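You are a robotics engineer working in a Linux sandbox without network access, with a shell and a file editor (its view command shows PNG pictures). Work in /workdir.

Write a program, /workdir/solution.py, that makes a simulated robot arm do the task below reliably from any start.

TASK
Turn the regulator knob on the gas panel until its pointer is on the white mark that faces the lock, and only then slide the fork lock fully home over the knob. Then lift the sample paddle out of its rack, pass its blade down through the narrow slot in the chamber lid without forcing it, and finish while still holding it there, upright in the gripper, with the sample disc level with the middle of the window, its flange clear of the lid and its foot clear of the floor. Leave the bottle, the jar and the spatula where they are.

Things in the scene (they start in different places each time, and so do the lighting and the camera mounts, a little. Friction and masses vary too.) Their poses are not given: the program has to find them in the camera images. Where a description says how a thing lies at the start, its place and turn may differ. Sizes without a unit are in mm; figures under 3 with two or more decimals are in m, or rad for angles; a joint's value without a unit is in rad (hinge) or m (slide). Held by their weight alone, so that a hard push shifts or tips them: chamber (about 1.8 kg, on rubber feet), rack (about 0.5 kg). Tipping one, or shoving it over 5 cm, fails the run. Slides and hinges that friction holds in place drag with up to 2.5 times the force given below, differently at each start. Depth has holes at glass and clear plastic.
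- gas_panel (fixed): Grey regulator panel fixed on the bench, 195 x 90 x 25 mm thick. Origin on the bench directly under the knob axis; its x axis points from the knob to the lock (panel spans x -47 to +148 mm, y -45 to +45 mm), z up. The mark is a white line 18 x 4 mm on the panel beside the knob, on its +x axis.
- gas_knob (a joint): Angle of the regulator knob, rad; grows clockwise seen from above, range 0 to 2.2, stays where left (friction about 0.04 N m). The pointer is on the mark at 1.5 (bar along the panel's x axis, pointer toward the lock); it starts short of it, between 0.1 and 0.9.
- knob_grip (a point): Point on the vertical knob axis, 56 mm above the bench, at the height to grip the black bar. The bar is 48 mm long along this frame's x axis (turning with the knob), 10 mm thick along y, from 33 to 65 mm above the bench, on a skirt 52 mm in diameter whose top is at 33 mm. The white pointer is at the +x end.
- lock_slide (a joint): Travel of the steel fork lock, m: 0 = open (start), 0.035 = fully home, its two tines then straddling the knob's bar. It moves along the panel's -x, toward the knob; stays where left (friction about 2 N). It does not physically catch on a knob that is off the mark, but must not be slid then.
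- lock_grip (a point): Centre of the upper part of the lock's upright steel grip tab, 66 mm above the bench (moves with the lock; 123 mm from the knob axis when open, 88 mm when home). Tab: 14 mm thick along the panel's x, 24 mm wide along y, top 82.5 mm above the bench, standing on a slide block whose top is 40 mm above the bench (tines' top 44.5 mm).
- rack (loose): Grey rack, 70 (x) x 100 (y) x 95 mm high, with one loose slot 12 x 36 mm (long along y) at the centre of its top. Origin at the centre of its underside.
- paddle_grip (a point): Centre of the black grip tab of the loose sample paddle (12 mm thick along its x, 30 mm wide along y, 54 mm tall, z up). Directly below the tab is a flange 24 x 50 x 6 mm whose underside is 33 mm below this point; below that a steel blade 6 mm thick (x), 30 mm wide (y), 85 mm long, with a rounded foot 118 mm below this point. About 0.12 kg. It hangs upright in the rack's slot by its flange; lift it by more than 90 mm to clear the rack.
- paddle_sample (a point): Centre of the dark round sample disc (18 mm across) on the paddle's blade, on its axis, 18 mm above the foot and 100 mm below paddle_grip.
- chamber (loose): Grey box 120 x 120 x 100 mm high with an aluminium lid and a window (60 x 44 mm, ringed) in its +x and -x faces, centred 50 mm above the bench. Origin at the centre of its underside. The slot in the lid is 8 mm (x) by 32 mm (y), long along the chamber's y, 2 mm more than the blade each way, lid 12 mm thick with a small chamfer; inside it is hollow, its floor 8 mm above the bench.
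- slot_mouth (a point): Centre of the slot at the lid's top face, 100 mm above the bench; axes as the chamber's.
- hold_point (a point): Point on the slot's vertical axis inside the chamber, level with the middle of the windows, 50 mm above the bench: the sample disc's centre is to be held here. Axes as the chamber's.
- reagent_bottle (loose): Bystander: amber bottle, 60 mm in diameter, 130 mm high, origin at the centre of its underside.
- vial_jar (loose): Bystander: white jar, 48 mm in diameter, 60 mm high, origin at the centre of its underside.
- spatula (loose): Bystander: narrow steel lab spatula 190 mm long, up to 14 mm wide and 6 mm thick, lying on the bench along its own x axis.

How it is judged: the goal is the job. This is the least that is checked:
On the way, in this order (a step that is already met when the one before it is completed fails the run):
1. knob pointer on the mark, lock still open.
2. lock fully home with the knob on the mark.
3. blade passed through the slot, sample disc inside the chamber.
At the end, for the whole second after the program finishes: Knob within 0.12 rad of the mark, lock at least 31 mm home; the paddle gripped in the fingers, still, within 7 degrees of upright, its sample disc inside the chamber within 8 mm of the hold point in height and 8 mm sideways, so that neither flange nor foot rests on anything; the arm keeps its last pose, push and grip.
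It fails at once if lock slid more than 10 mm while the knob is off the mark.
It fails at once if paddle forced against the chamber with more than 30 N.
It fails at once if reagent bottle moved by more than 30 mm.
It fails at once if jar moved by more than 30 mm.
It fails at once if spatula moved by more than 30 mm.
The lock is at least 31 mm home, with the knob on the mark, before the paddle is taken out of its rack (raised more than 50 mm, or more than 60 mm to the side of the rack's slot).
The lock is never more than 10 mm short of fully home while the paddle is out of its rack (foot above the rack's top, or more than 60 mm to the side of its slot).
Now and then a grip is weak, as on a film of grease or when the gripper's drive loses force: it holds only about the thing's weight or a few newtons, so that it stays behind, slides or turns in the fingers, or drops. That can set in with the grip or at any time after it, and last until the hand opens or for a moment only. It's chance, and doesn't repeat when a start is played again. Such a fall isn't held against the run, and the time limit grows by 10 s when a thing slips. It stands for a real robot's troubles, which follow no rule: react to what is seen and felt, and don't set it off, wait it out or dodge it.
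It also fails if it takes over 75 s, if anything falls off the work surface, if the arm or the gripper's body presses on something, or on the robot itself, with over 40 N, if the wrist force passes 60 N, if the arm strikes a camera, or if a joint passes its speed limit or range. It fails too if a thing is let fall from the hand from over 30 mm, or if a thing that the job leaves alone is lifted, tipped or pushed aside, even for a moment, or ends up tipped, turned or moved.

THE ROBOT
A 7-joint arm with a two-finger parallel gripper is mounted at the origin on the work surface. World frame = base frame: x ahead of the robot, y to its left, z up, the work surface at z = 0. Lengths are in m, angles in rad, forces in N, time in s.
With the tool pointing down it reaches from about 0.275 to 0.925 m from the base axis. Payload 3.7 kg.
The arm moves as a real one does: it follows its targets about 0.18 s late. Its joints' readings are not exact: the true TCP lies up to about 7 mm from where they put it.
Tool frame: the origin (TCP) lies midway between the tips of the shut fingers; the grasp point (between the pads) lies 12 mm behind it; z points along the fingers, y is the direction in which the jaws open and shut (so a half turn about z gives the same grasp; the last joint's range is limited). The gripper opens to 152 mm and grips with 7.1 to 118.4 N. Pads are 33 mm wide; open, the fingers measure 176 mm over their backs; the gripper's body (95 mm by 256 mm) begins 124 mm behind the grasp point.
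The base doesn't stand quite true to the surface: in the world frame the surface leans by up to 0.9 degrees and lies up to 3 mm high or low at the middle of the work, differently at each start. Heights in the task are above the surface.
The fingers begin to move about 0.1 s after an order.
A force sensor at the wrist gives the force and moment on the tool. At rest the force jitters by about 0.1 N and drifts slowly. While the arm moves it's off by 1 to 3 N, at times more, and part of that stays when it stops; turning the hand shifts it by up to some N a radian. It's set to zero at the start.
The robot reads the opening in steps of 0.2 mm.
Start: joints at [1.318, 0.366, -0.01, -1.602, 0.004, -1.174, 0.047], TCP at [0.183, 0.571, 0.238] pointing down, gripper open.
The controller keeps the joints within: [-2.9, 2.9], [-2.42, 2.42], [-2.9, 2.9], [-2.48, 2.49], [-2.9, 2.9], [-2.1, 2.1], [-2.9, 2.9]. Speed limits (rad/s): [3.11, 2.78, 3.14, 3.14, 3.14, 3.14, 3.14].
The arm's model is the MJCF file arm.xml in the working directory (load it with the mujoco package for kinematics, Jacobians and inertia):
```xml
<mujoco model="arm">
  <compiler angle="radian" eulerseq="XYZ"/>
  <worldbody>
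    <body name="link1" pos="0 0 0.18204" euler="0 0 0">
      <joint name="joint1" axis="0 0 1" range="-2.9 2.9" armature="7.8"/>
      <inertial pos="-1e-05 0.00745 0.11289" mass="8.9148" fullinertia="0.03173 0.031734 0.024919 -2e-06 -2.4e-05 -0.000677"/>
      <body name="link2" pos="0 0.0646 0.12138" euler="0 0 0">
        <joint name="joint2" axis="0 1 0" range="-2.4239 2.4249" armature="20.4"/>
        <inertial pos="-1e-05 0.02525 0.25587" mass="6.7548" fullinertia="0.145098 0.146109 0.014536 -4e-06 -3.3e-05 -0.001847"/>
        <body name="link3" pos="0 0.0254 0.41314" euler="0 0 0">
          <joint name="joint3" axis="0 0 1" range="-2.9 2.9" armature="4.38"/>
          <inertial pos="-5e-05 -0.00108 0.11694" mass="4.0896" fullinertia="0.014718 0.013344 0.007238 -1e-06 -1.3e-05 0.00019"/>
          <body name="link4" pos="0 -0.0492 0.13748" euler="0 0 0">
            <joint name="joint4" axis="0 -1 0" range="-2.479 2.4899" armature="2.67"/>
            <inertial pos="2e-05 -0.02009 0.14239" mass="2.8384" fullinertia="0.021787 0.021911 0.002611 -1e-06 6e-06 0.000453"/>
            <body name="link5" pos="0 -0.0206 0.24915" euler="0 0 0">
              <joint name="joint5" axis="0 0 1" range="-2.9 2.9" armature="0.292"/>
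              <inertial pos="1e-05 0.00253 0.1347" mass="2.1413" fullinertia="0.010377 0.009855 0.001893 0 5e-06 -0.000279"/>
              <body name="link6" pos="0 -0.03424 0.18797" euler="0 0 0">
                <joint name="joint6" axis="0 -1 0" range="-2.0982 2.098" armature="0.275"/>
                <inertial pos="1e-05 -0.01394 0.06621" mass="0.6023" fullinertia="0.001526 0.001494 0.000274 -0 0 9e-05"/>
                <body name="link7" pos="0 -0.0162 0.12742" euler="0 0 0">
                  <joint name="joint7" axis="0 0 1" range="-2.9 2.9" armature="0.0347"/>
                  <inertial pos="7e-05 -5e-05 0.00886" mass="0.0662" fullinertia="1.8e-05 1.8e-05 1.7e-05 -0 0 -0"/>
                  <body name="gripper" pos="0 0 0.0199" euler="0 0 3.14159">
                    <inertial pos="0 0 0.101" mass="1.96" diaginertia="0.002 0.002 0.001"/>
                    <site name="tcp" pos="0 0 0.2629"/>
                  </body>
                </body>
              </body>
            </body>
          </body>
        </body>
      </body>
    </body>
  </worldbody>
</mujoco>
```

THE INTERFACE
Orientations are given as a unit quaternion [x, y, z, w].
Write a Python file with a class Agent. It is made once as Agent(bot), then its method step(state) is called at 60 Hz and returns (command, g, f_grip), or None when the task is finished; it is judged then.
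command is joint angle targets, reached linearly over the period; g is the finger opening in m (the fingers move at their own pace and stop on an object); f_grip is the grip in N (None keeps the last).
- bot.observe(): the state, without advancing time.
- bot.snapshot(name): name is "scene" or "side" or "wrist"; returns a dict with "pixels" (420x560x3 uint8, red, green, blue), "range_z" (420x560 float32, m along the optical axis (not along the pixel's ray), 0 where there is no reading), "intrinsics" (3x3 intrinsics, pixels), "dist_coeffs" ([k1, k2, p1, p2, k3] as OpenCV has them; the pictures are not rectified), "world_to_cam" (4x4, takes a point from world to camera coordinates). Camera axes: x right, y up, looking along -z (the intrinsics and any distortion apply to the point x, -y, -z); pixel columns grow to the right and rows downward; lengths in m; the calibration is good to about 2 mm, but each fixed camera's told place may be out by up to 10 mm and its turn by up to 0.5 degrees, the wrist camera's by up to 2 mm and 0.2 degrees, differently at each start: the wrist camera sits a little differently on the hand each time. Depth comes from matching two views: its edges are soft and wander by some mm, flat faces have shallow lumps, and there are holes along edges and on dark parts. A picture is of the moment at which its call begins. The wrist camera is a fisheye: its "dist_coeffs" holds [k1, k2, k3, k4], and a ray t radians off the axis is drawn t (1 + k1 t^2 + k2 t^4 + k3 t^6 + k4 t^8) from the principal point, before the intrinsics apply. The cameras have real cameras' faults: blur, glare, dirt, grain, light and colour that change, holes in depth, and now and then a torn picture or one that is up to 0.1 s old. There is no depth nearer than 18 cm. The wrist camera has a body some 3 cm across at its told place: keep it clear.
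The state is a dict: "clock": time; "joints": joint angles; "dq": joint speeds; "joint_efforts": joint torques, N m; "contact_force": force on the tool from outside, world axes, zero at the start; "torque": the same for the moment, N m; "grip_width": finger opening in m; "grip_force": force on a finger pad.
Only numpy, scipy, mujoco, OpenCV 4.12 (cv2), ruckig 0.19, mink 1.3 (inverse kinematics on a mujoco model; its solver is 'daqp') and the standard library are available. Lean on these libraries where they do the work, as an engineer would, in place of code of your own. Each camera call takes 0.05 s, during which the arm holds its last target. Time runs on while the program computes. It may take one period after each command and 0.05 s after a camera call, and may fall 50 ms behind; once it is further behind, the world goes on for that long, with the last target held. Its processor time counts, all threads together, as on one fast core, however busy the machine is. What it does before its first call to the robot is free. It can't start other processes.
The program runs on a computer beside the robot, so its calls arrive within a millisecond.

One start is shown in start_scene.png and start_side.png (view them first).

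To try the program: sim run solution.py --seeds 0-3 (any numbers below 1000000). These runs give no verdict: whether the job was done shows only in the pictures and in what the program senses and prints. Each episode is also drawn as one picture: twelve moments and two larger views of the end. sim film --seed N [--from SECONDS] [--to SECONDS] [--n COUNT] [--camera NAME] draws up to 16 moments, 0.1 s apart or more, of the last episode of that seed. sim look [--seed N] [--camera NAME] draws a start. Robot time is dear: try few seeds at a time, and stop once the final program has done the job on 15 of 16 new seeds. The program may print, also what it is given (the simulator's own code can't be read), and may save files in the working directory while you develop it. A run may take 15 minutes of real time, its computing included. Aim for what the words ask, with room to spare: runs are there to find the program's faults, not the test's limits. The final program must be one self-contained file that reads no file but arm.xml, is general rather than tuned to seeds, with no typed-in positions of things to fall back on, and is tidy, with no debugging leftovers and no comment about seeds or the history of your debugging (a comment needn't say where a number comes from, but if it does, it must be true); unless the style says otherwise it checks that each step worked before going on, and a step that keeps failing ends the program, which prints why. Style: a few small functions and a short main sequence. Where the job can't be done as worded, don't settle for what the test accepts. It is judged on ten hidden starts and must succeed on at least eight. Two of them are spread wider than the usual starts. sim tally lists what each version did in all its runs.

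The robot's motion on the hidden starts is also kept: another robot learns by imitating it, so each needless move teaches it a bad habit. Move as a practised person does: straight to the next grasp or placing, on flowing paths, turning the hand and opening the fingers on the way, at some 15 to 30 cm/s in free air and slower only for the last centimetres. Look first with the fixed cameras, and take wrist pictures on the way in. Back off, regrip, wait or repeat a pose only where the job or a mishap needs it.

View /workdir/start_scene.png

View /workdir/start_side.png

```bash
cd /workdir; ls -la; cat arm.xml | head -5; sim --help; sim run --help; sim look --help; sim film --help; nproc; python -V; python -c "import matplotlib"
```

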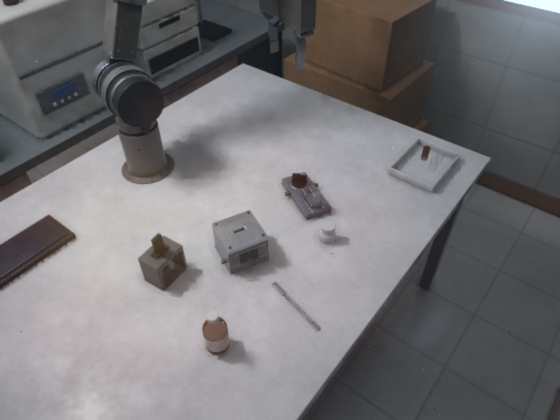

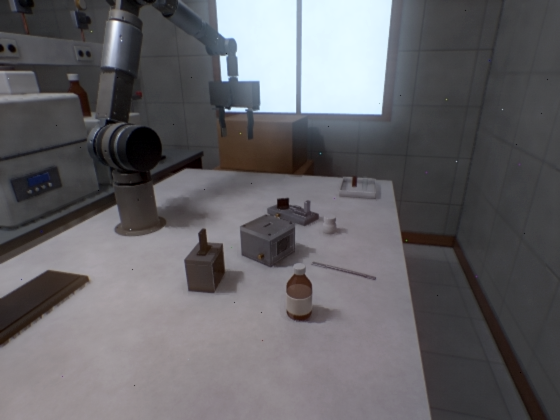

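```text
total 500
drwxr-xr-x  3 agent agent   4096 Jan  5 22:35 .
drwxr-xr-x 23 root  root    4096 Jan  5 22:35 ..
-rw-r--r--  1 agent agent   2421 Jan  1  1970 arm.xml
drwxr-xr-x  2 agent agent   4096 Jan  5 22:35 pics
-rw-r--r--  1 agent agent 253145 Jan  1  1970 start_scene.png
-rw-r--r--  1 agent agent 238823 Jan  1  1970 start_side.png
<mujoco model="arm">
  <compiler angle="radian" eulerseq="XYZ"/>
  <worldbody>
    <body name="link1" pos="0 0 0.18204" euler="0 0 0">
      <joint name="joint1" axis="0 0 1" range="-2.9 2.9" armature="7.8"/>
usage: sim [-h] {run,look,film,tally} ...

positional arguments:
  {run,look,film,tally}

options:
  -h, --help            show this help message and exit
usage: sim run [-h] [--seeds SEEDS] [--film] program

positional arguments:
  program

options:
  -h, --help     show this help message and exit
  --seeds SEEDS
  --film
usage: sim look [-h] [--seed SEED] [--camera CAMERA]

options:
  -h, --help       show this help message and exit
  --seed SEED
  --camera CAMERA
usage: sim film [-h] [--seed SEED] [--from START] [--to STOP] [--n N]
                [--camera CAMERA]

options:
  -h, --help       show this help message and exit
  --seed SEED
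  --from START
  --to STOP
  --n N
  --camera CAMERA
4
Python 3.13.15
Traceback (most recent call last):
  File "<string>", line 1, in <module>
    import matplotlib
ModuleNotFoundError: No module named 'matplotlib'
```

```bash
cd /workdir; mkdir -p data; cat > cap.py <<'E'
import pickle, os, numpy as np, time
class Agent:
    def __init__(s, bot):
        s.bot=bot
    def step(s, st):
        d={n:[s.bot.snapshot(n) for _ in range(2)] for n in ("scene","side","wrist")}
        d['st']=st
        fn=f"/workdir/data/cap_{time.time_ns()}.pkl"
        pickle.dump(d,open(fn,'wb')); print(fn)
        np.set_printoptions(precision=4,suppress=True)
        for n in ("scene","side","wrist"):
            print(n,d[n][0]['intrinsics'].ravel() if hasattr(d[n][0]['intrinsics'],'ravel') else d[n][0]['intrinsics'],d[n][0]['dist_coeffs'],np.linalg.inv(d[n][0]['world_to_cam'])[:3].ravel())
        print(st)
        return None
E
sim run cap.py --seeds 0-7; ls pics data
```

```text
seed 0: ran (1.6 s)
  peaks (forces smoothed over 0.04 s; joint_speed as a share of its limit): {'wrist_N': 0.03, 'joint_speed': 0.0}
  printed:
    /workdir/data/cap_1799188550851679485.pkl
    scene [470.3913   0.     279.5      0.     470.3913 209.5      0.       0.
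       1.    ] [0. 0. 0. 0. 0.] [ 0.7659 -0.451   0.4582  1.2066  0.6429  0.5269 -0.556  -0.7596  0.0093
      0.7204  0.6935  1.0707]
    side [341.5038   0.     284.6538   0.     341.0225 210.1738   0.       0.
       1.    ] [-0.0514  0.0587 -0.0005  0.0008 -0.0193] [ 0.9772 -0.0674  0.2015  0.8091  0.2121  0.3706 -0.9042 -1.0236 -0.0137
      0.9263  0.3765  0.5354]
    wrist [366.8875   0.     279.5      0.     366.625  209.5      0.       0.
       1.    ] [-0.012  0.     0.     0.   ] [ 0.9521  0.2983  0.0666  0.2106 -0.3056  0.9302  0.2032  0.6427 -0.0013
     -0.2138  0.9769  0.4806]
    {'clock': 0.0, 'joints': array([ 1.3178,  0.3669, -0.01  , -1.6026,  0.004 , -1.1737,  0.0468]), 'dq': array([-0.0012, -0.0006, -0.0014,  0.0003,  0.0009,  0.0018,  0.0001]), 'joint_efforts': array([ -0.0574, -50.0019,  -2.4956,  21.3031,  -1.1642,  -0.0324,
             0.0037]), 'contact_force': array([0., 0., 0.]), 'torque': array([-0.0014, -0.0009, -0.0021]), 'grip_force': 0.0, 'grip_width': 0.15249000000000001}
seed 1: ran (1.6 s)
  peaks (forces smoothed over 0.04 s; joint_speed as a share of its limit): {'wrist_N': 0.06, 'joint_speed': 0.0}
  printed:
    /workdir/data/cap_1799188551262056661.pkl
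    scene [470.3913   0.     279.5      0.     470.3913 209.5      0.       0.
       1.    ] [0. 0. 0. 0. 0.] [ 0.7853 -0.4306  0.4449  1.2055  0.6188  0.5713 -0.5392 -0.7278 -0.022
      0.6988  0.715   1.0641]
    side [341.5038   0.     284.6538   0.     341.0225 210.1738   0.       0.
       1.    ] [-0.0514  0.0587 -0.0005  0.0008 -0.0193] [ 0.9707 -0.0692  0.23    0.8322  0.2393  0.3626 -0.9007 -1.0216 -0.0211
      0.9294  0.3686  0.5354]
    wrist [366.8875   0.     279.5      0.     366.625  209.5      0.       0.
       1.    ] [-0.012  0.     0.     0.   ] [ 0.9522  0.2983  0.0666  0.2106 -0.3056  0.9302  0.2032  0.6427 -0.0013
     -0.2138  0.9769  0.4806]
    {'clock': 0.0, 'joints': array([ 1.3178,  0.3669, -0.01  , -1.6026,  0.004 , -1.1737,  0.0468]), 'dq': array([-0.0011, -0.0002,  0.0016,  0.0009,  0.0007,  0.0013,  0.0007]), 'joint_efforts': array([ -0.6525, -49.2854,  -2.6544,  21.4694,  -1.2102,   0.0305,
             0.0036]), 'contact_force': array([0., 0., 0.]), 'torque': array([ 0.002 , -0.0046,  0.0014]), 'grip_force': 0.0, 'grip_width': 0.15249000000000001}
seed 2: ran (1.6 s)
  peaks (forces smoothed over 0.04 s; joint_speed as a share of its limit): {'wrist_N': 0.03, 'joint_speed': 0.0}
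  printed:
    /workdir/data/cap_1799188550457807160.pkl
    scene [470.3913   0.     279.5      0.     470.3913 209.5      0.       0.
       1.    ] [0. 0. 0. 0. 0.] [ 0.7772 -0.4499  0.4399  1.1748  0.6288  0.5311 -0.5679 -0.7322  0.0219
      0.718   0.6957  1.0584]
    side [341.5038   0.     284.6538   0.     341.0225 210.1738   0.       0.
       1.    ] [-0.0514  0.0587 -0.0005  0.0008 -0.0193] [ 0.9735 -0.1108  0.2003  0.8102  0.2266  0.3437 -0.9113 -1.0143  0.0322
      0.9325  0.3597  0.5359]
    wrist [366.8875   0.     279.5      0.     366.625  209.5      0.       0.
       1.    ] [-0.012  0.     0.     0.   ] [ 0.9521  0.2983  0.0666  0.2106 -0.3056  0.9302  0.2032  0.6427 -0.0013
     -0.2138  0.9769  0.4806]
    {'clock': 0.0, 'joints': array([ 1.3178,  0.3669, -0.01  , -1.6026,  0.004 , -1.1737,  0.0468]), 'dq': array([ 0.0009,  0.0003,  0.0007, -0.0001,  0.0008, -0.0008, -0.    ]), 'joint_efforts': array([  0.084 , -50.1624,  -2.4573,  21.2653,  -1.1508,  -0.0393,
            -0.0006]), 'contact_force': array([0., 0., 0.]), 'torque': array([ 0.0005,  0.0027, -0.0015]), 'grip_force': 0.0, 'grip_width': 0.15249000000000001}
seed 3: ran (1.6 s)
  peaks (forces smoothed over 0.04 s; joint_speed as a share of its limit): {'wrist_N': 0.03, 'joint_speed': 0.0}
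  printed:
    /workdir/data/cap_1799188550640139765.pkl
    scene [470.3913   0.     279.5      0.     470.3913 209.5      0.       0.
       1.    ] [0. 0. 0. 0. 0.] [ 0.7686 -0.461   0.4436  1.18    0.6397  0.5413 -0.5457 -0.7251  0.0114
      0.7032  0.7109  1.0697]
    side [341.5038   0.     284.6538   0.     341.0225 210.1738   0.       0.
       1.    ] [-0.0514  0.0587 -0.0005  0.0008 -0.0193] [ 0.9706 -0.1167  0.2106  0.8183  0.2392  0.3691 -0.8981 -1.007   0.0271
      0.9221  0.3861  0.5331]
    wrist [366.8875   0.     279.5      0.     366.625  209.5      0.       0.
       1.    ] [-0.012  0.     0.     0.   ] [ 0.9521  0.2983  0.0666  0.2106 -0.3057  0.9302  0.2032  0.6427 -0.0013
     -0.2138  0.9769  0.4806]
    {'clock': 0.0, 'joints': array([ 1.3178,  0.3669, -0.01  , -1.6026,  0.004 , -1.1737,  0.0468]), 'dq': array([ 0.0003,  0.0006, -0.0004, -0.0005, -0.0003, -0.0013,  0.0003]), 'joint_efforts': array([  0.7286, -49.9899,  -2.1033,  21.2984,  -1.0889,  -0.0303,
             0.0045]), 'contact_force': array([0., 0., 0.]), 'torque': array([-0.0013, -0.0019, -0.0029]), 'grip_force': 0.0, 'grip_width': 0.15249000000000001}
seed 4: ran (1.6 s)
  peaks (forces smoothed over 0.04 s; joint_speed as a share of its limit): {'wrist_N': 0.03, 'joint_speed': 0.0}
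  printed:
    /workdir/data/cap_1799188558078675334.pkl
    scene [470.3913   0.     279.5      0.     470.3913 209.5      0.       0.
       1.    ] [0. 0. 0. 0. 0.] [ 0.7373 -0.4609  0.4938  1.2283  0.6755  0.5019 -0.5402 -0.7282  0.0012
      0.7319  0.6814  1.0632]
    side [341.5038   0.     284.6538   0.     341.0225 210.1738   0.       0.
       1.    ] [-0.0514  0.0587 -0.0005  0.0008 -0.0193] [ 0.9807 -0.0503  0.1892  0.8067  0.1936  0.3903 -0.9001 -1.0105 -0.0286
      0.9193  0.3925  0.5398]
    wrist [366.8875   0.     279.5      0.     366.625  209.5      0.       0.
       1.    ] [-0.012  0.     0.     0.   ] [ 0.9522  0.2983  0.0666  0.2106 -0.3056  0.9302  0.2032  0.6427 -0.0013
     -0.2138  0.9769  0.4806]
    {'clock': 0.0, 'joints': array([ 1.3178,  0.3669, -0.01  , -1.6026,  0.004 , -1.1737,  0.0468]), 'dq': array([-0.0003, -0.0007, -0.0007,  0.0003,  0.0004, -0.0005,  0.    ]), 'joint_efforts': array([ -0.4619, -65.9203,  -2.5549,  21.4776,  -1.1961,   0.0387,
            -0.0017]), 'contact_force': array([0., 0., 0.]), 'torque': array([ 0.0053, -0.0038,  0.0057]), 'grip_force': 0.0, 'grip_width': 0.15249000000000001}
seed 5: ran (1.6 s)
  peaks (forces smoothed over 0.04 s; joint_speed as a share of its limit): {'wrist_N': 0.07, 'joint_speed': 0.0}
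  printed:
    /workdir/data/cap_1799188558051857361.pkl
    scene [470.3913   0.     279.5      0.     470.3913 209.5      0.       0.
       1.    ] [0. 0. 0. 0. 0.] [ 0.7616 -0.4516  0.4648  1.2207  0.6481  0.5269 -0.5499 -0.7406  0.0034
      0.72    0.6939  1.0588]
    side [341.5038   0.     284.6538   0.     341.0225 210.1738   0.       0.
       1.    ] [-0.0514  0.0587 -0.0005  0.0008 -0.0193] [ 0.9722 -0.0766  0.2213  0.8135  0.234   0.3553 -0.905  -1.03   -0.0093
      0.9316  0.3633  0.5439]
    wrist [366.8875   0.     279.5      0.     366.625  209.5      0.       0.
       1.    ] [-0.012  0.     0.     0.   ] [ 0.9521  0.2983  0.0666  0.2106 -0.3056  0.9302  0.2032  0.6427 -0.0013
     -0.2138  0.9769  0.4806]
    {'clock': 0.0, 'joints': array([ 1.3178,  0.3669, -0.01  , -1.6026,  0.004 , -1.1737,  0.0468]), 'dq': array([-0.0007, -0.0012,  0.    , -0.0002,  0.0006, -0.0003, -0.0011]), 'joint_efforts': array([ -0.067 , -50.2654,  -2.5502,  21.2368,  -1.1693,  -0.0487,
             0.0053]), 'contact_force': array([0., 0., 0.]), 'torque': array([-0.0005,  0.0012,  0.0019]), 'grip_force': 0.0, 'grip_width': 0.15249000000000001}
seed 6: ran (1.6 s)
  peaks (forces smoothed over 0.04 s; joint_speed as a share of its limit): {'wrist_N': 0.05, 'joint_speed': 0.0}
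  printed:
    /workdir/data/cap_1799188558559672650.pkl
    scene [470.3913   0.     279.5      0.     470.3913 209.5      0.       0.
       1.    ] [0. 0. 0. 0. 0.] [ 0.743  -0.473   0.4735  1.2208  0.6693  0.5173 -0.5334 -0.7221  0.0074
      0.7132  0.7009  1.0727]
    side [341.5038   0.     284.6538   0.     341.0225 210.1738   0.       0.
       1.    ] [-0.0514  0.0587 -0.0005  0.0008 -0.0193] [ 0.9766 -0.0755  0.2012  0.8145  0.2148  0.3695 -0.9041 -0.993  -0.0061
      0.9262  0.3771  0.5285]
    wrist [366.8875   0.     279.5      0.     366.625  209.5      0.       0.
       1.    ] [-0.012  0.     0.     0.   ] [ 0.9522  0.2983  0.0666  0.2106 -0.3056  0.9302  0.2032  0.6427 -0.0013
     -0.2138  0.9769  0.4806]
    {'clock': 0.0, 'joints': array([ 1.3178,  0.3669, -0.01  , -1.6026,  0.004 , -1.1737,  0.0468]), 'dq': array([ 0.0001, -0.0007, -0.0004,  0.0007,  0.0003, -0.0008,  0.0002]), 'joint_efforts': array([ -0.5624, -66.2694,  -2.6612,  28.8628,  -1.2114,   0.0189,
             0.0008]), 'contact_force': array([0., 0., 0.]), 'torque': array([0.0023, 0.0009, 0.0011]), 'grip_force': 0.0, 'grip_width': 0.15249000000000001}
seed 7: ran (1.6 s)
  peaks (forces smoothed over 0.04 s; joint_speed as a share of its limit): {'wrist_N': 0.03, 'joint_speed': 0.0}
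  printed:
    /workdir/data/cap_1799188558673592483.pkl
    scene [470.3913   0.     279.5      0.     470.3913 209.5      0.       0.
       1.    ] [0. 0. 0. 0. 0.] [ 0.7972 -0.416   0.4376  1.1731  0.6036  0.5608 -0.5667 -0.7536 -0.0096
      0.7159  0.6981  1.0436]
    side [341.5038   0.     284.6538   0.     341.0225 210.1738   0.       0.
       1.    ] [-0.0514  0.0587 -0.0005  0.0008 -0.0193] [ 0.9772 -0.0626  0.2028  0.7969  0.2114  0.3694 -0.9049 -1.0293 -0.0183
      0.9272  0.3742  0.528 ]
    wrist [366.8875   0.     279.5      0.     366.625  209.5      0.       0.
       1.    ] [-0.012  0.     0.     0.   ] [ 0.9521  0.2983  0.0666  0.2106 -0.3056  0.9302  0.2032  0.6427 -0.0013
     -0.2138  0.9769  0.4806]
    {'clock': 0.0, 'joints': array([ 1.3178,  0.3669, -0.01  , -1.6026,  0.004 , -1.1737,  0.0468]), 'dq': array([ 0.    ,  0.0002,  0.0008, -0.0004,  0.0007,  0.0002, -0.0009]), 'joint_efforts': array([  0.3135, -67.3324,  -2.3839,  28.6228,  -1.1338,  -0.0654,
             0.004 ]), 'contact_force': array([0., 0., 0.]), 'torque': array([-0.0029,  0.0019,  0.0052]), 'grip_force': 0.0, 'grip_width': 0.15249000000000001}
8 run
data:
cap_1799188550457807160.pkl
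cap_1799188550640139765.pkl
cap_1799188550851679485.pkl
cap_1799188551262056661.pkl
cap_1799188558051857361.pkl
cap_1799188558078675334.pkl
cap_1799188558559672650.pkl
cap_1799188558673592483.pkl

pics:
```

```bash
cd /workdir/data; i=0; for n in 550851679485 551262056661 550457807160 550640139765 558078675334 558051857361 558559672650 558673592483; do mv cap_1799188$n.pkl cap$i.pkl; i=$((i+1)); done; cd ..
cat > v1.py <<'E'
import pickle,numpy as np,cv2
D=[pickle.load(open(f'data/cap{i}.pkl','rb')) for i in range(8)]
def grid(ims,n): return np.vstack([np.hstack(ims[i:i+n]) for i in range(0,len(ims),n)])
cv2.imwrite('a.png',grid([d['scene'][0]['pixels'][...,::-1] for d in D]+[D[0]['wrist'][0]['pixels'][...,::-1]],3))
def cloud(s):
    v,u=np.mgrid[:420,:560]
    n=cv2.undistortPoints(np.stack([u,v],-1).reshape(-1,1,2).astype(float),np.array(s['intrinsics']),np.array(s['dist_coeffs'])).reshape(420,560,2)
    z=s['range_z']; P=np.stack([n[...,0]*z,-n[...,1]*z,-z],-1); T=np.linalg.inv(s['world_to_cam'])
    return P@T[:3,:3].T+T[:3,3],z>0
ims=[]
for d in D[:3]:
  for c in('scene','side'):
    P,ok=cloud(d[c][0]); h=cv2.applyColorMap(np.clip((P[...,2]+.02)/.18*255,0,255).astype(np.uint8),cv2.COLORMAP_TURBO); h[~ok]=0
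    ims.append(cv2.resize(h[130:380,100:420],None,fx=2,fy=2,interpolation=0))
cv2.imwrite('b.png',grid(ims,2))
import mujoco
m=mujoco.MjModel.from_xml_path('arm.xml');dd=mujoco.MjData(m)
np.set_printoptions(precision=4,suppress=True)
for d in D[:3]:
  dd.qpos[:]=d['st']['joints'];mujoco.mj_kinematics(m,dd);T=np.eye(4);T[:3,:3]=dd.site_xmat[0].reshape(3,3);T[:3,3]=dd.site_xpos[0]
  print(T,np.linalg.inv(T)@np.linalg.inv(d['wrist'][0]['world_to_cam']))
E
python v1.py
```

View /workdir/a.png

View /workdir/b.png

```text
[[ 0.3057  0.9521 -0.0005  0.1832]
 [ 0.9521 -0.3057 -0.0014  0.5708]
 [-0.0015 -0.0001 -1.      0.2378]
 [ 0.      0.      0.      1.    ]] [[ 0.0001  0.9772  0.2123  0.0764]
 [ 1.     -0.0004  0.0012  0.0041]
 [ 0.0012  0.2123 -0.9772 -0.2429]
 [ 0.      0.      0.      1.    ]]
[[ 0.3057  0.9521 -0.0005  0.1832]
 [ 0.9521 -0.3057 -0.0014  0.5708]
 [-0.0015 -0.0001 -1.      0.2378]
 [ 0.      0.      0.      1.    ]] [[ 0.0001  0.9772  0.2123  0.0764]
 [ 1.     -0.0003  0.0012  0.0041]
 [ 0.0012  0.2123 -0.9772 -0.2429]
 [ 0.      0.      0.      1.    ]]
[[ 0.3057  0.9521 -0.0005  0.1833]
 [ 0.9521 -0.3057 -0.0014  0.5708]
 [-0.0015 -0.0001 -1.      0.2378]
 [ 0.      0.      0.      1.    ]] [[ 0.0001  0.9772  0.2123  0.0764]
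 [ 1.     -0.0003  0.0012  0.0041]
 [ 0.0013  0.2123 -0.9772 -0.2429]
 [ 0.      0.      0.      1.    ]]
```

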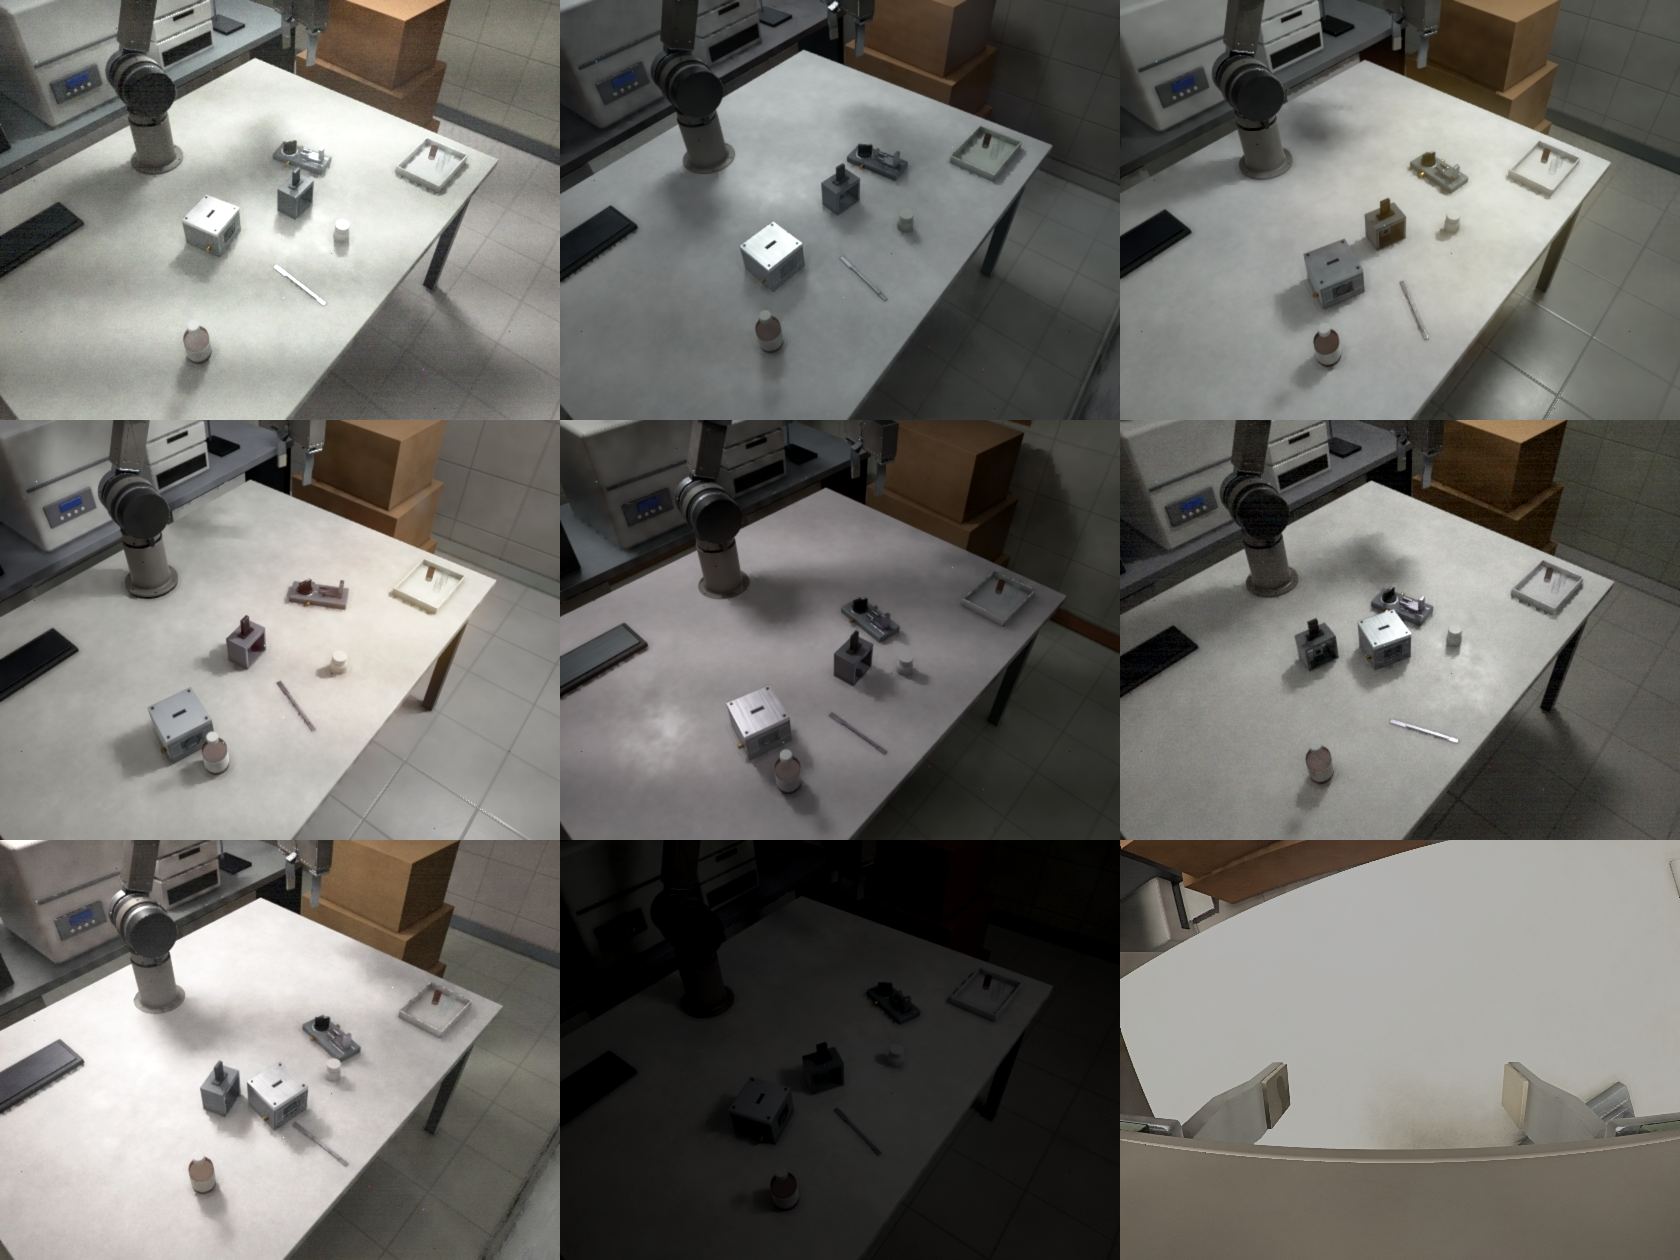

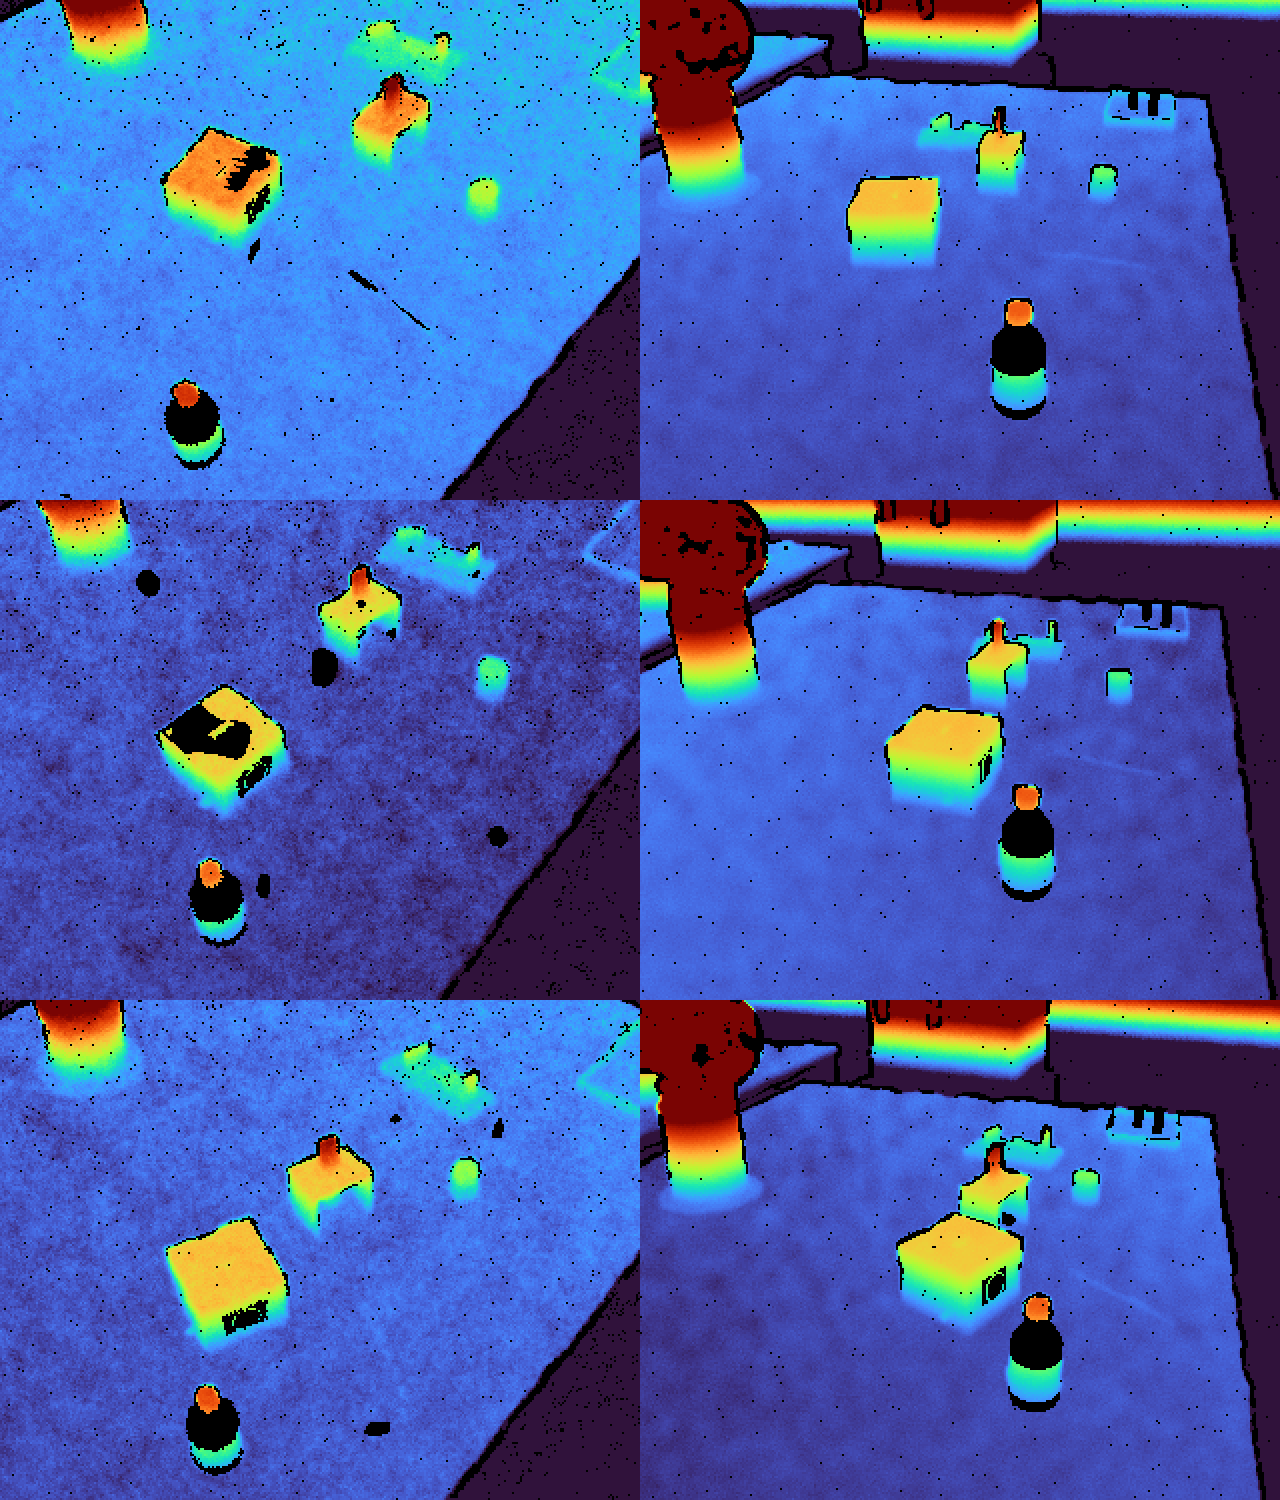

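```bash
cd /workdir; cat > v2.py <<'E'
exec(open('v1.py').read().split('ims=[]')[0])
ims=[]
for d in D:
  H=np.full((300,250),-1.)
  for c in('scene','side'):
    P,ok=cloud(d[c][0]); P=P[ok]; r=np.hypot(P[:,0],P[:,1]); P=P[(P[:,0]>0)&(P[:,0]<1)&(abs(P[:,1])<.6)&(abs(P[:,2])<.2)]
    A=np.c_[P[:,:2],np.ones(len(P))]; k=abs(P[:,2])<.04
    for t in(.015,.008,.005,.005):
        w=np.linalg.lstsq(A[k],P[k,2])[0]; h=P[:,2]-A@w; k=abs(h)<t
    print(c,np.round(w,4),round(w@[.5,0,1],4),h[k].std().round(4))
    np.maximum.at(H,(((P[:,1]+.6)/.004).astype(int),(P[:,0]/.004).astype(int)),h)
  im=cv2.applyColorMap(np.clip((H+.01)/.17*255,0,255).astype(np.uint8),cv2.COLORMAP_TURBO); im[H<-.5]=0
  ims.append(cv2.resize(im[::-1],None,fx=2,fy=2,interpolation=0))
cv2.imwrite('b.png',grid(ims,4))
cv2.imwrite('a.png',grid([d['wrist'][0]['pixels'][...,::-1] for d in D]+[cv2.applyColorMap(np.clip(D[0]['wrist'][0]['range_z']/.6*255,0,255).astype(np.uint8),cv2.COLORMAP_TURBO)],3))
E
python v2.py
```

View /workdir/b.png

View /workdir/a.png

```text
scene [-0.0044  0.0148  0.0178] 0.0156 0.0025
side [-0.008   0.0115  0.0046] 0.0006 0.0015
scene [-0.0106  0.0022 -0.0003] -0.0056 0.0025
side [-0.0163 -0.0008  0.0068] -0.0013 0.0016
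scene [0.0001 0.017  0.0022] 0.0022 0.0025
side [ 0.0087  0.0133 -0.0067] -0.0023 0.0015
scene [ 0.0163  0.0017 -0.0173] -0.0092 0.0025
side [ 0.016  -0.0031 -0.0225] -0.0145 0.0015
scene [-0.0145 -0.0042  0.0171] 0.0099 0.0025
side [-0.0131  0.0002  0.0084] 0.0019 0.0015
scene [-0.003   0.0089 -0.0009] -0.0024 0.0025
side [0.0022 0.0165 0.0017] 0.0027 0.0016
scene [-0.0091  0.0048  0.0121] 0.0076 0.0025
side [-0.0049  0.0015  0.0061] 0.0036 0.0015
scene [0.0018 0.0152 0.006 ] 0.0069 0.0025
side [ 0.0066  0.0132 -0.0015] 0.0018 0.0015
```

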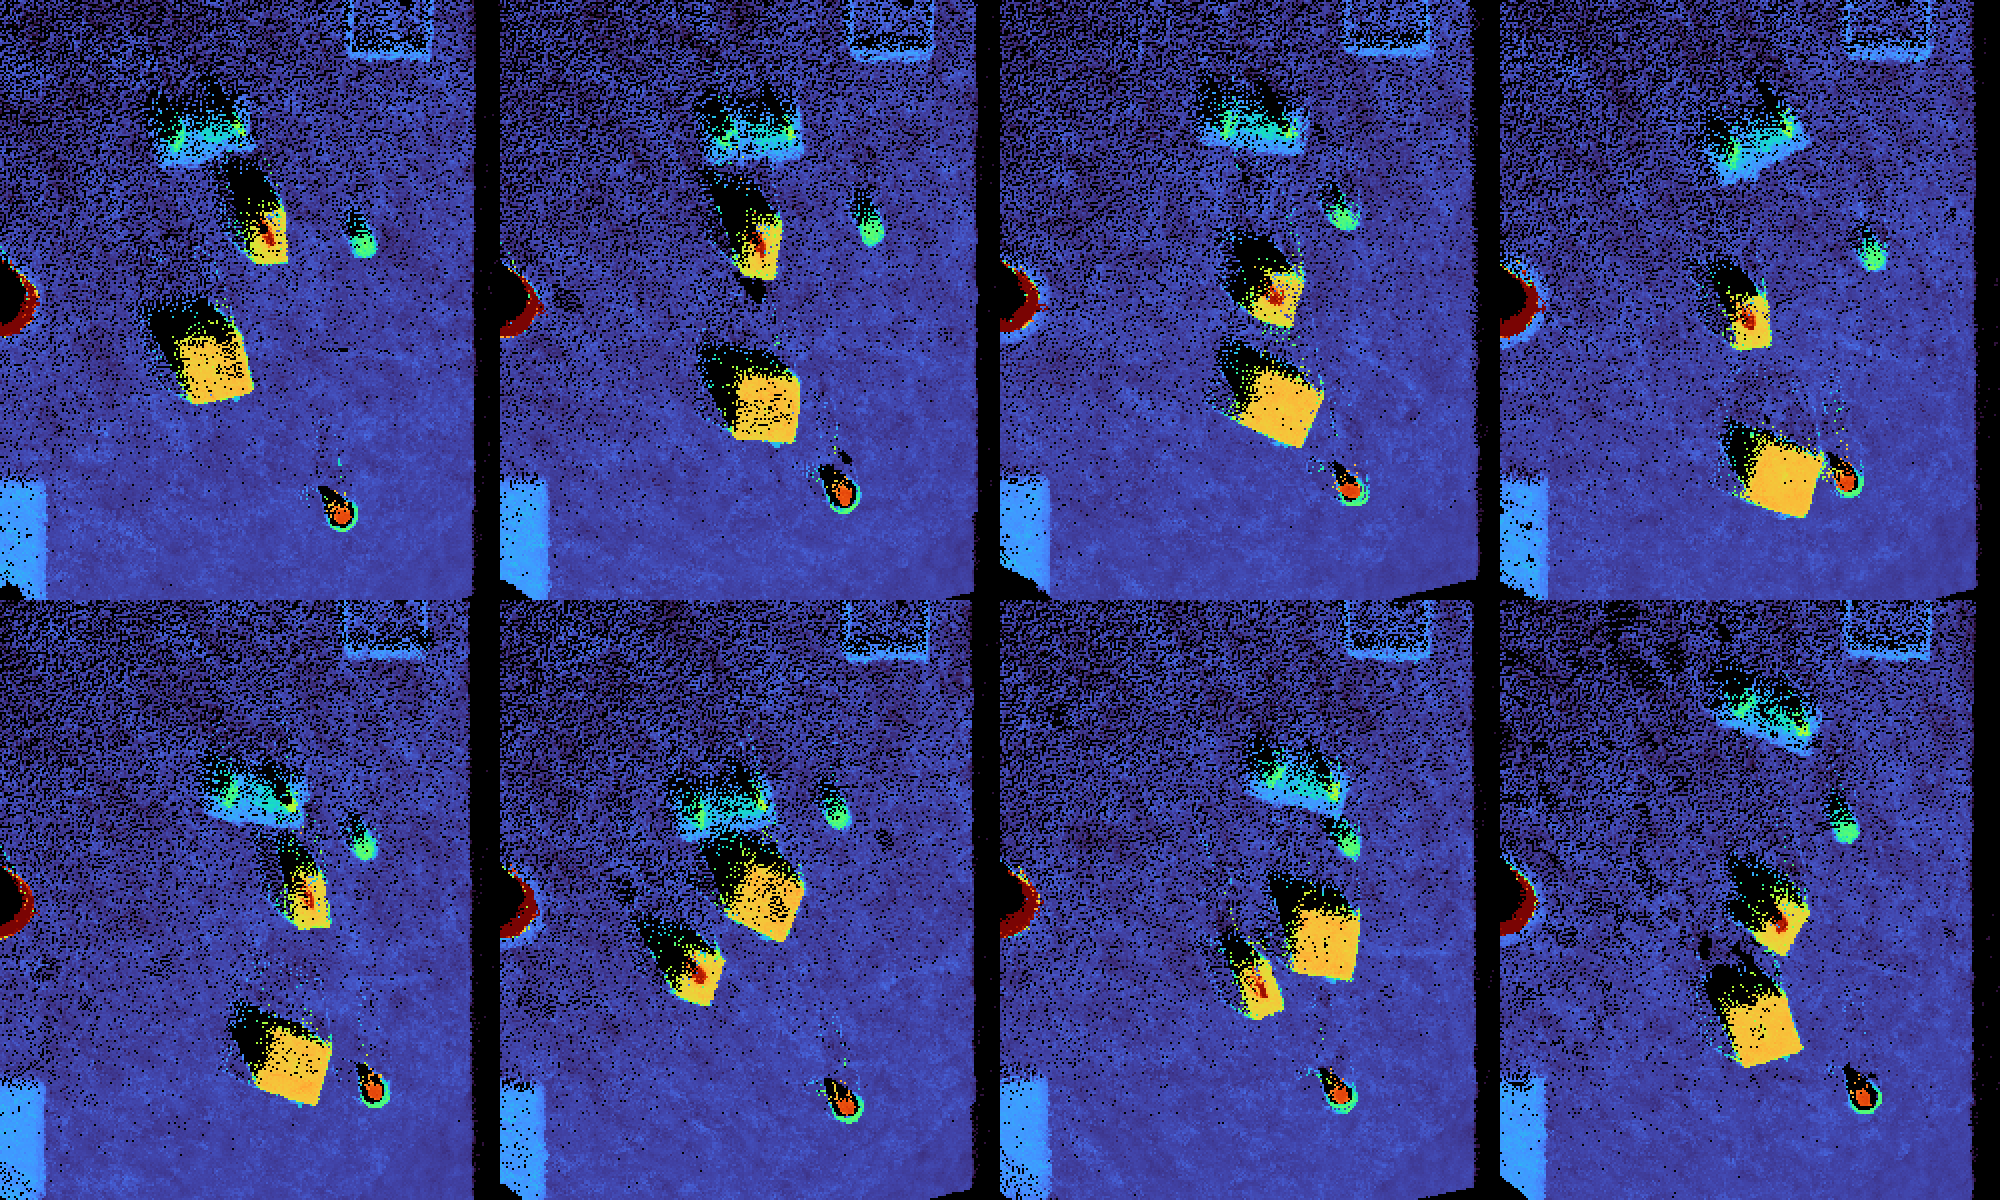

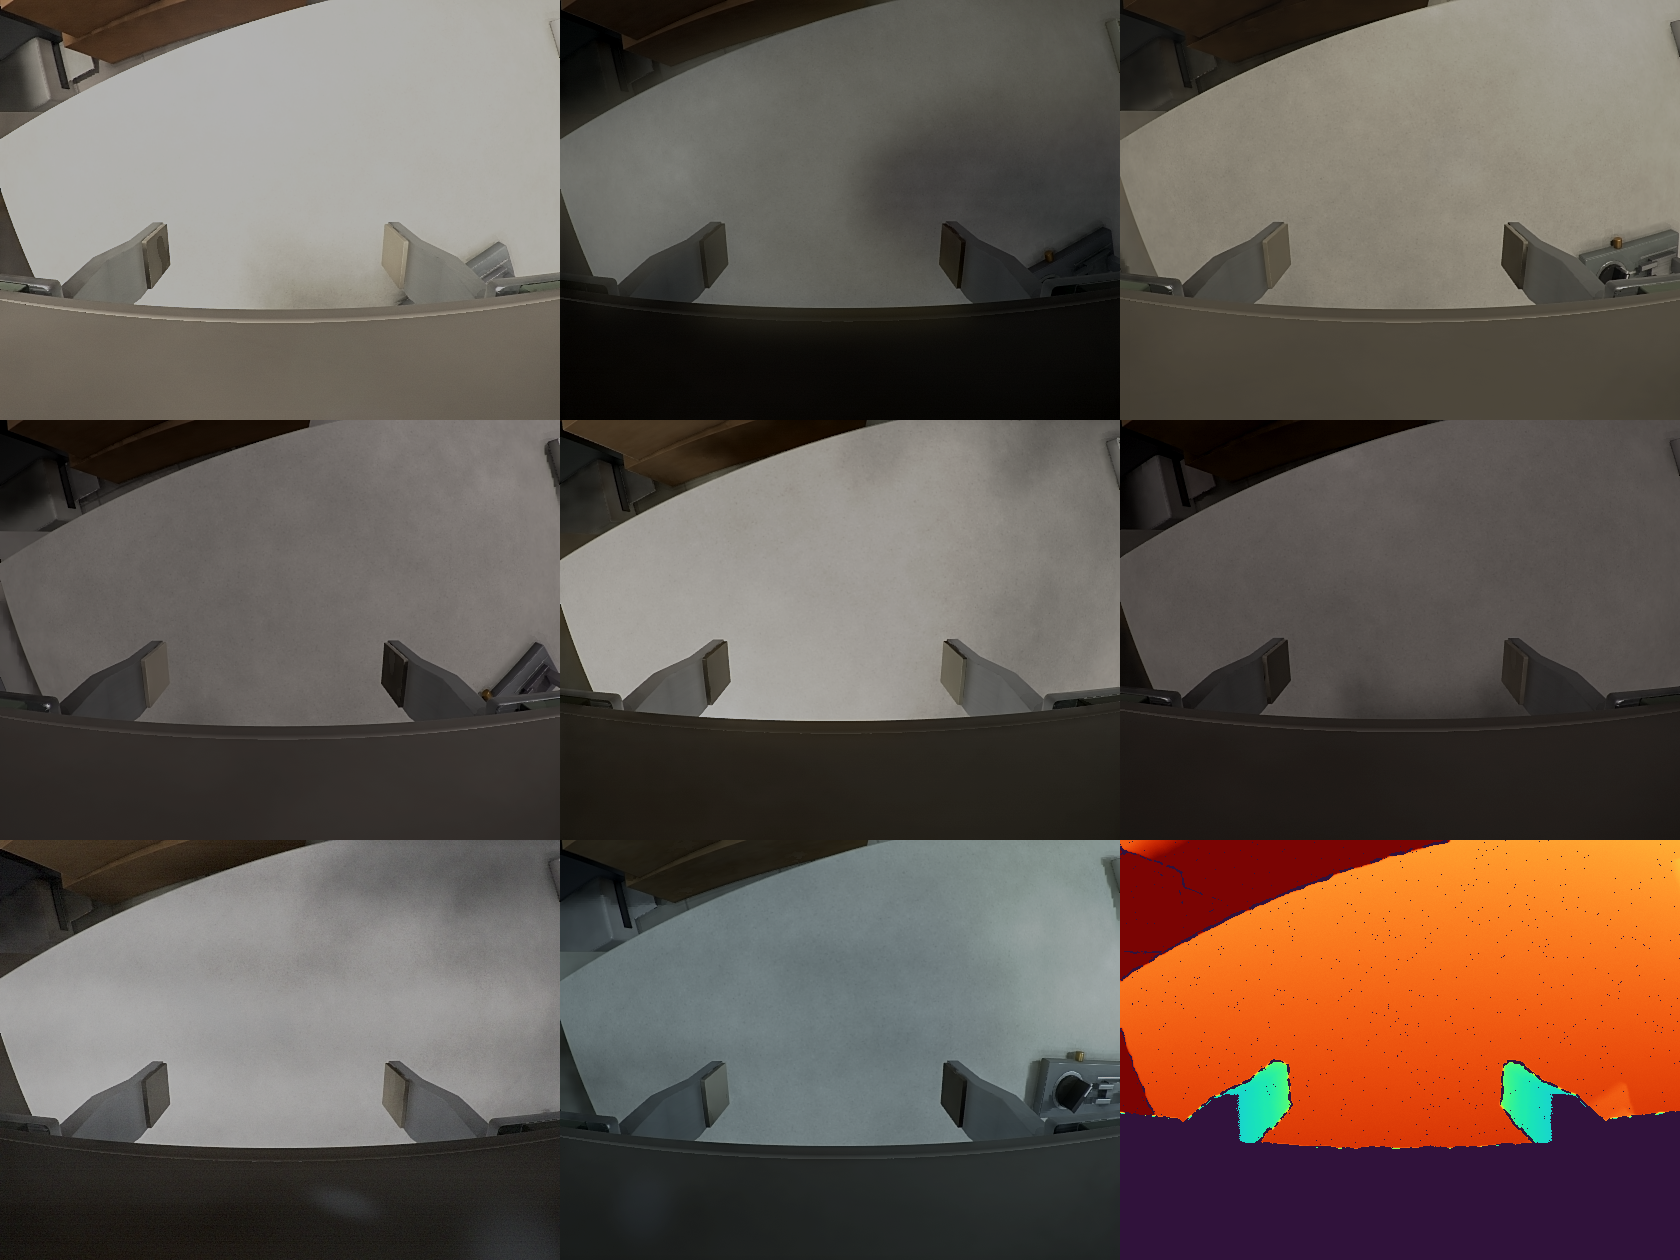

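```bash
cd /workdir; cat > base.py <<'E'
import cv2, mink, mujoco, numpy as np, ruckig
from scipy.spatial.transform import Rotation
cv2.setNumThreads(1)
DT=1/60
def frame(pos,yaw=0.):
    T=np.eye(4); c,s=np.cos(yaw),np.sin(yaw); T[:2,:2]=[[c,-s],[s,c]]; T[:3,3]=pos; return T
def apply(T,p): return np.asarray(p)@T[:3,:3].T+T[:3,3]
class View:
    rays={}
    def __init__(s,name,shot):
        s.K=np.array(shot['intrinsics']); s.dist=np.array(shot['dist_coeffs'],float); s.depth=shot['range_z']; s.rgb=shot['pixels']
        s.pose=np.linalg.inv(shot['world_to_cam']); s.name=name
        if name not in s.rays:
            px=np.mgrid[:420,:560][::-1].transpose(1,2,0).reshape(-1,1,2).astype(float)
            n=(cv2.fisheye if name=='wrist' else cv2).undistortPoints(np.ascontiguousarray(px),s.K,s.dist).reshape(420,560,2)
            s.rays[name]=np.dstack([n[...,0],-n[...,1],-np.ones((420,560))])
    def cloud(s):
        ok=s.depth>0
        return apply(s.pose,s.rays[s.name][ok]*s.depth[ok,None])
    def project(s,p):
        c=apply(np.linalg.inv(s.pose),p)*[1,-1,-1]
        return cv2.fisheye.distortPoints((c[...,:2]/c[...,2:]).reshape(-1,1,2),s.K,s.dist).reshape(c.shape[:-1]+(2,))
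def bench_plane(P):
    P=P[::11]; P=P[abs(P[:,2])<.035]; A=np.c_[P[:,:2],np.ones(len(P))]; w=np.array([0,0,np.median(P[:,2])])
    for t in(.012,.007,.004,.004):
        k=abs(P[:,2]-A@w)<t; w=np.linalg.lstsq(A[k],P[k,2],rcond=None)[0]
    return w
def level(P):
    w=bench_plane(P); P=P.copy(); P[:,2]-=P[:,:2]@w[:2]+w[2]; return P
# x, half x, half y, low, high, weight
PANEL=[(50,115,62,-10,12,.5),(50,97,45,15,36,1),(75,60,20,22,50,1),(0,22,22,30,70,2),(123,9,14,48,90,6)]
RACK=[(0,55,70,-10,80,1),(0,35,50,85,110,1),(0,12,25,90,165,1),(0,7,15,115,165,5)]
CHAMBER=[(0,78,78,-10,80,1),(0,60,60,88,112,1)]
def search(P,relief,yaws,lo,hi,cell):
    n=np.ceil((np.array(hi)-lo)/cell).astype(int); ij=np.floor((P[:,:2]-lo)/cell).astype(int)
    k=((ij>=0)&(ij<n)).all(1)&(P[:,2]<.17)
    H=np.full(n,-1e3,np.float32); np.maximum.at(H,tuple(ij[k].T),(P[k,2]*1e3).astype(np.float32))
    L=[(np.where((H>a)&(H<b),w*(i>0),-w)*(H>-50)).astype(np.float32) for i,(_,_,_,a,b,w) in enumerate(relief)]
    x0,hx,hy=relief[0][:3]; r=int(np.hypot(hx,hy)/1e3/cell); g=np.mgrid[-r:r+1,-r:r+1]*cell*1e3
    res=[]
    for yaw in yaws:
        c,s=np.cos(yaw),np.sin(yaw); x=c*g[0]+s*g[1]+x0; y=-s*g[0]+c*g[1]; part=np.full(x.shape,-1)
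        for i,(px,hx,hy,*_) in enumerate(relief): part[(abs(x-px)<=hx)&(abs(y)<=hy)]=i
        S=sum(cv2.filter2D(l,-1,(part==i).astype(np.float32),borderType=cv2.BORDER_CONSTANT) for i,l in enumerate(L))
        i=np.unravel_index(S.argmax(),S.shape); res.append((S[i]/(part>0).sum(),*(lo+(np.array(i)+.5)*cell-x0*1e-3*np.array([c,s])),yaw))
    return sorted(res)[::-1]
def survey(views):
    P=[]
    for v in views:
        p=v.cloud(); P.append(level(p[(p[:,0]>.15)&(p[:,0]<.95)&(abs(p[:,1])<.7)]))
    P=np.vstack(P); lo=np.array([.15,-.7]); hi=[.95,.7]
    return [search(P,R,np.radians(np.arange(-a,a,st)),lo,hi,.006) for R,a,st in((PANEL,180,10),(RACK,90,10),(CHAMBER,45,7.5))]
E
cat > t1.py <<'E'
from base import *
import pickle,time
np.set_printoptions(precision=3,suppress=True,linewidth=200)
for i in range(8):
    d=pickle.load(open(f'data/cap{i}.pkl','rb')); t=time.time()
    r=survey([View(n,d[n][0]) for n in('scene','side')])
    flip=[x for x in r[0] if np.cos(x[3]-r[0][0][3])<0][0]
    print(i,*[np.array(x[0]) for x in r],round(flip[0],3),round(time.time()-t,2))
E
OMP_NUM_THREADS=1 python t1.py
```

```text
0 [0.63  0.356 0.326 0.175] [0.898 0.537 0.125 0.   ] [ 0.756  0.435 -0.139  0.262] 0.487 1.01
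1 [0.61  0.457 0.329 0.   ] [ 0.679  0.525  0.107 -0.175] [ 0.816  0.531 -0.217  0.   ] 0.508 0.95
2 [ 0.667  0.458  0.356 -0.175] [ 0.767  0.561  0.005 -0.175] [ 0.73   0.573 -0.217 -0.393] 0.509 0.94
3 [0.792 0.47  0.28  0.524] [ 0.856  0.501 -0.043  0.   ] [ 0.701  0.567 -0.355 -0.262] 0.594 0.93
4 [ 0.72   0.464  0.212 -0.175] [ 0.777  0.621 -0.001  0.175] [ 0.776  0.591 -0.337 -0.262] 0.466 0.93
5 [0.764 0.398 0.17  0.175] [ 0.815  0.399 -0.151 -0.349] [ 0.756  0.537 -0.007 -0.393] 0.419 0.94
6 [ 0.711  0.548  0.242 -0.175] [ 0.805  0.519 -0.175  0.349] [ 0.776  0.651 -0.085  0.   ] 0.52 0.94
7 [ 0.671  0.49   0.382 -0.349] [ 0.853  0.567 -0.049 -0.524] [ 0.776  0.525 -0.259  0.262] 0.494 0.94
```

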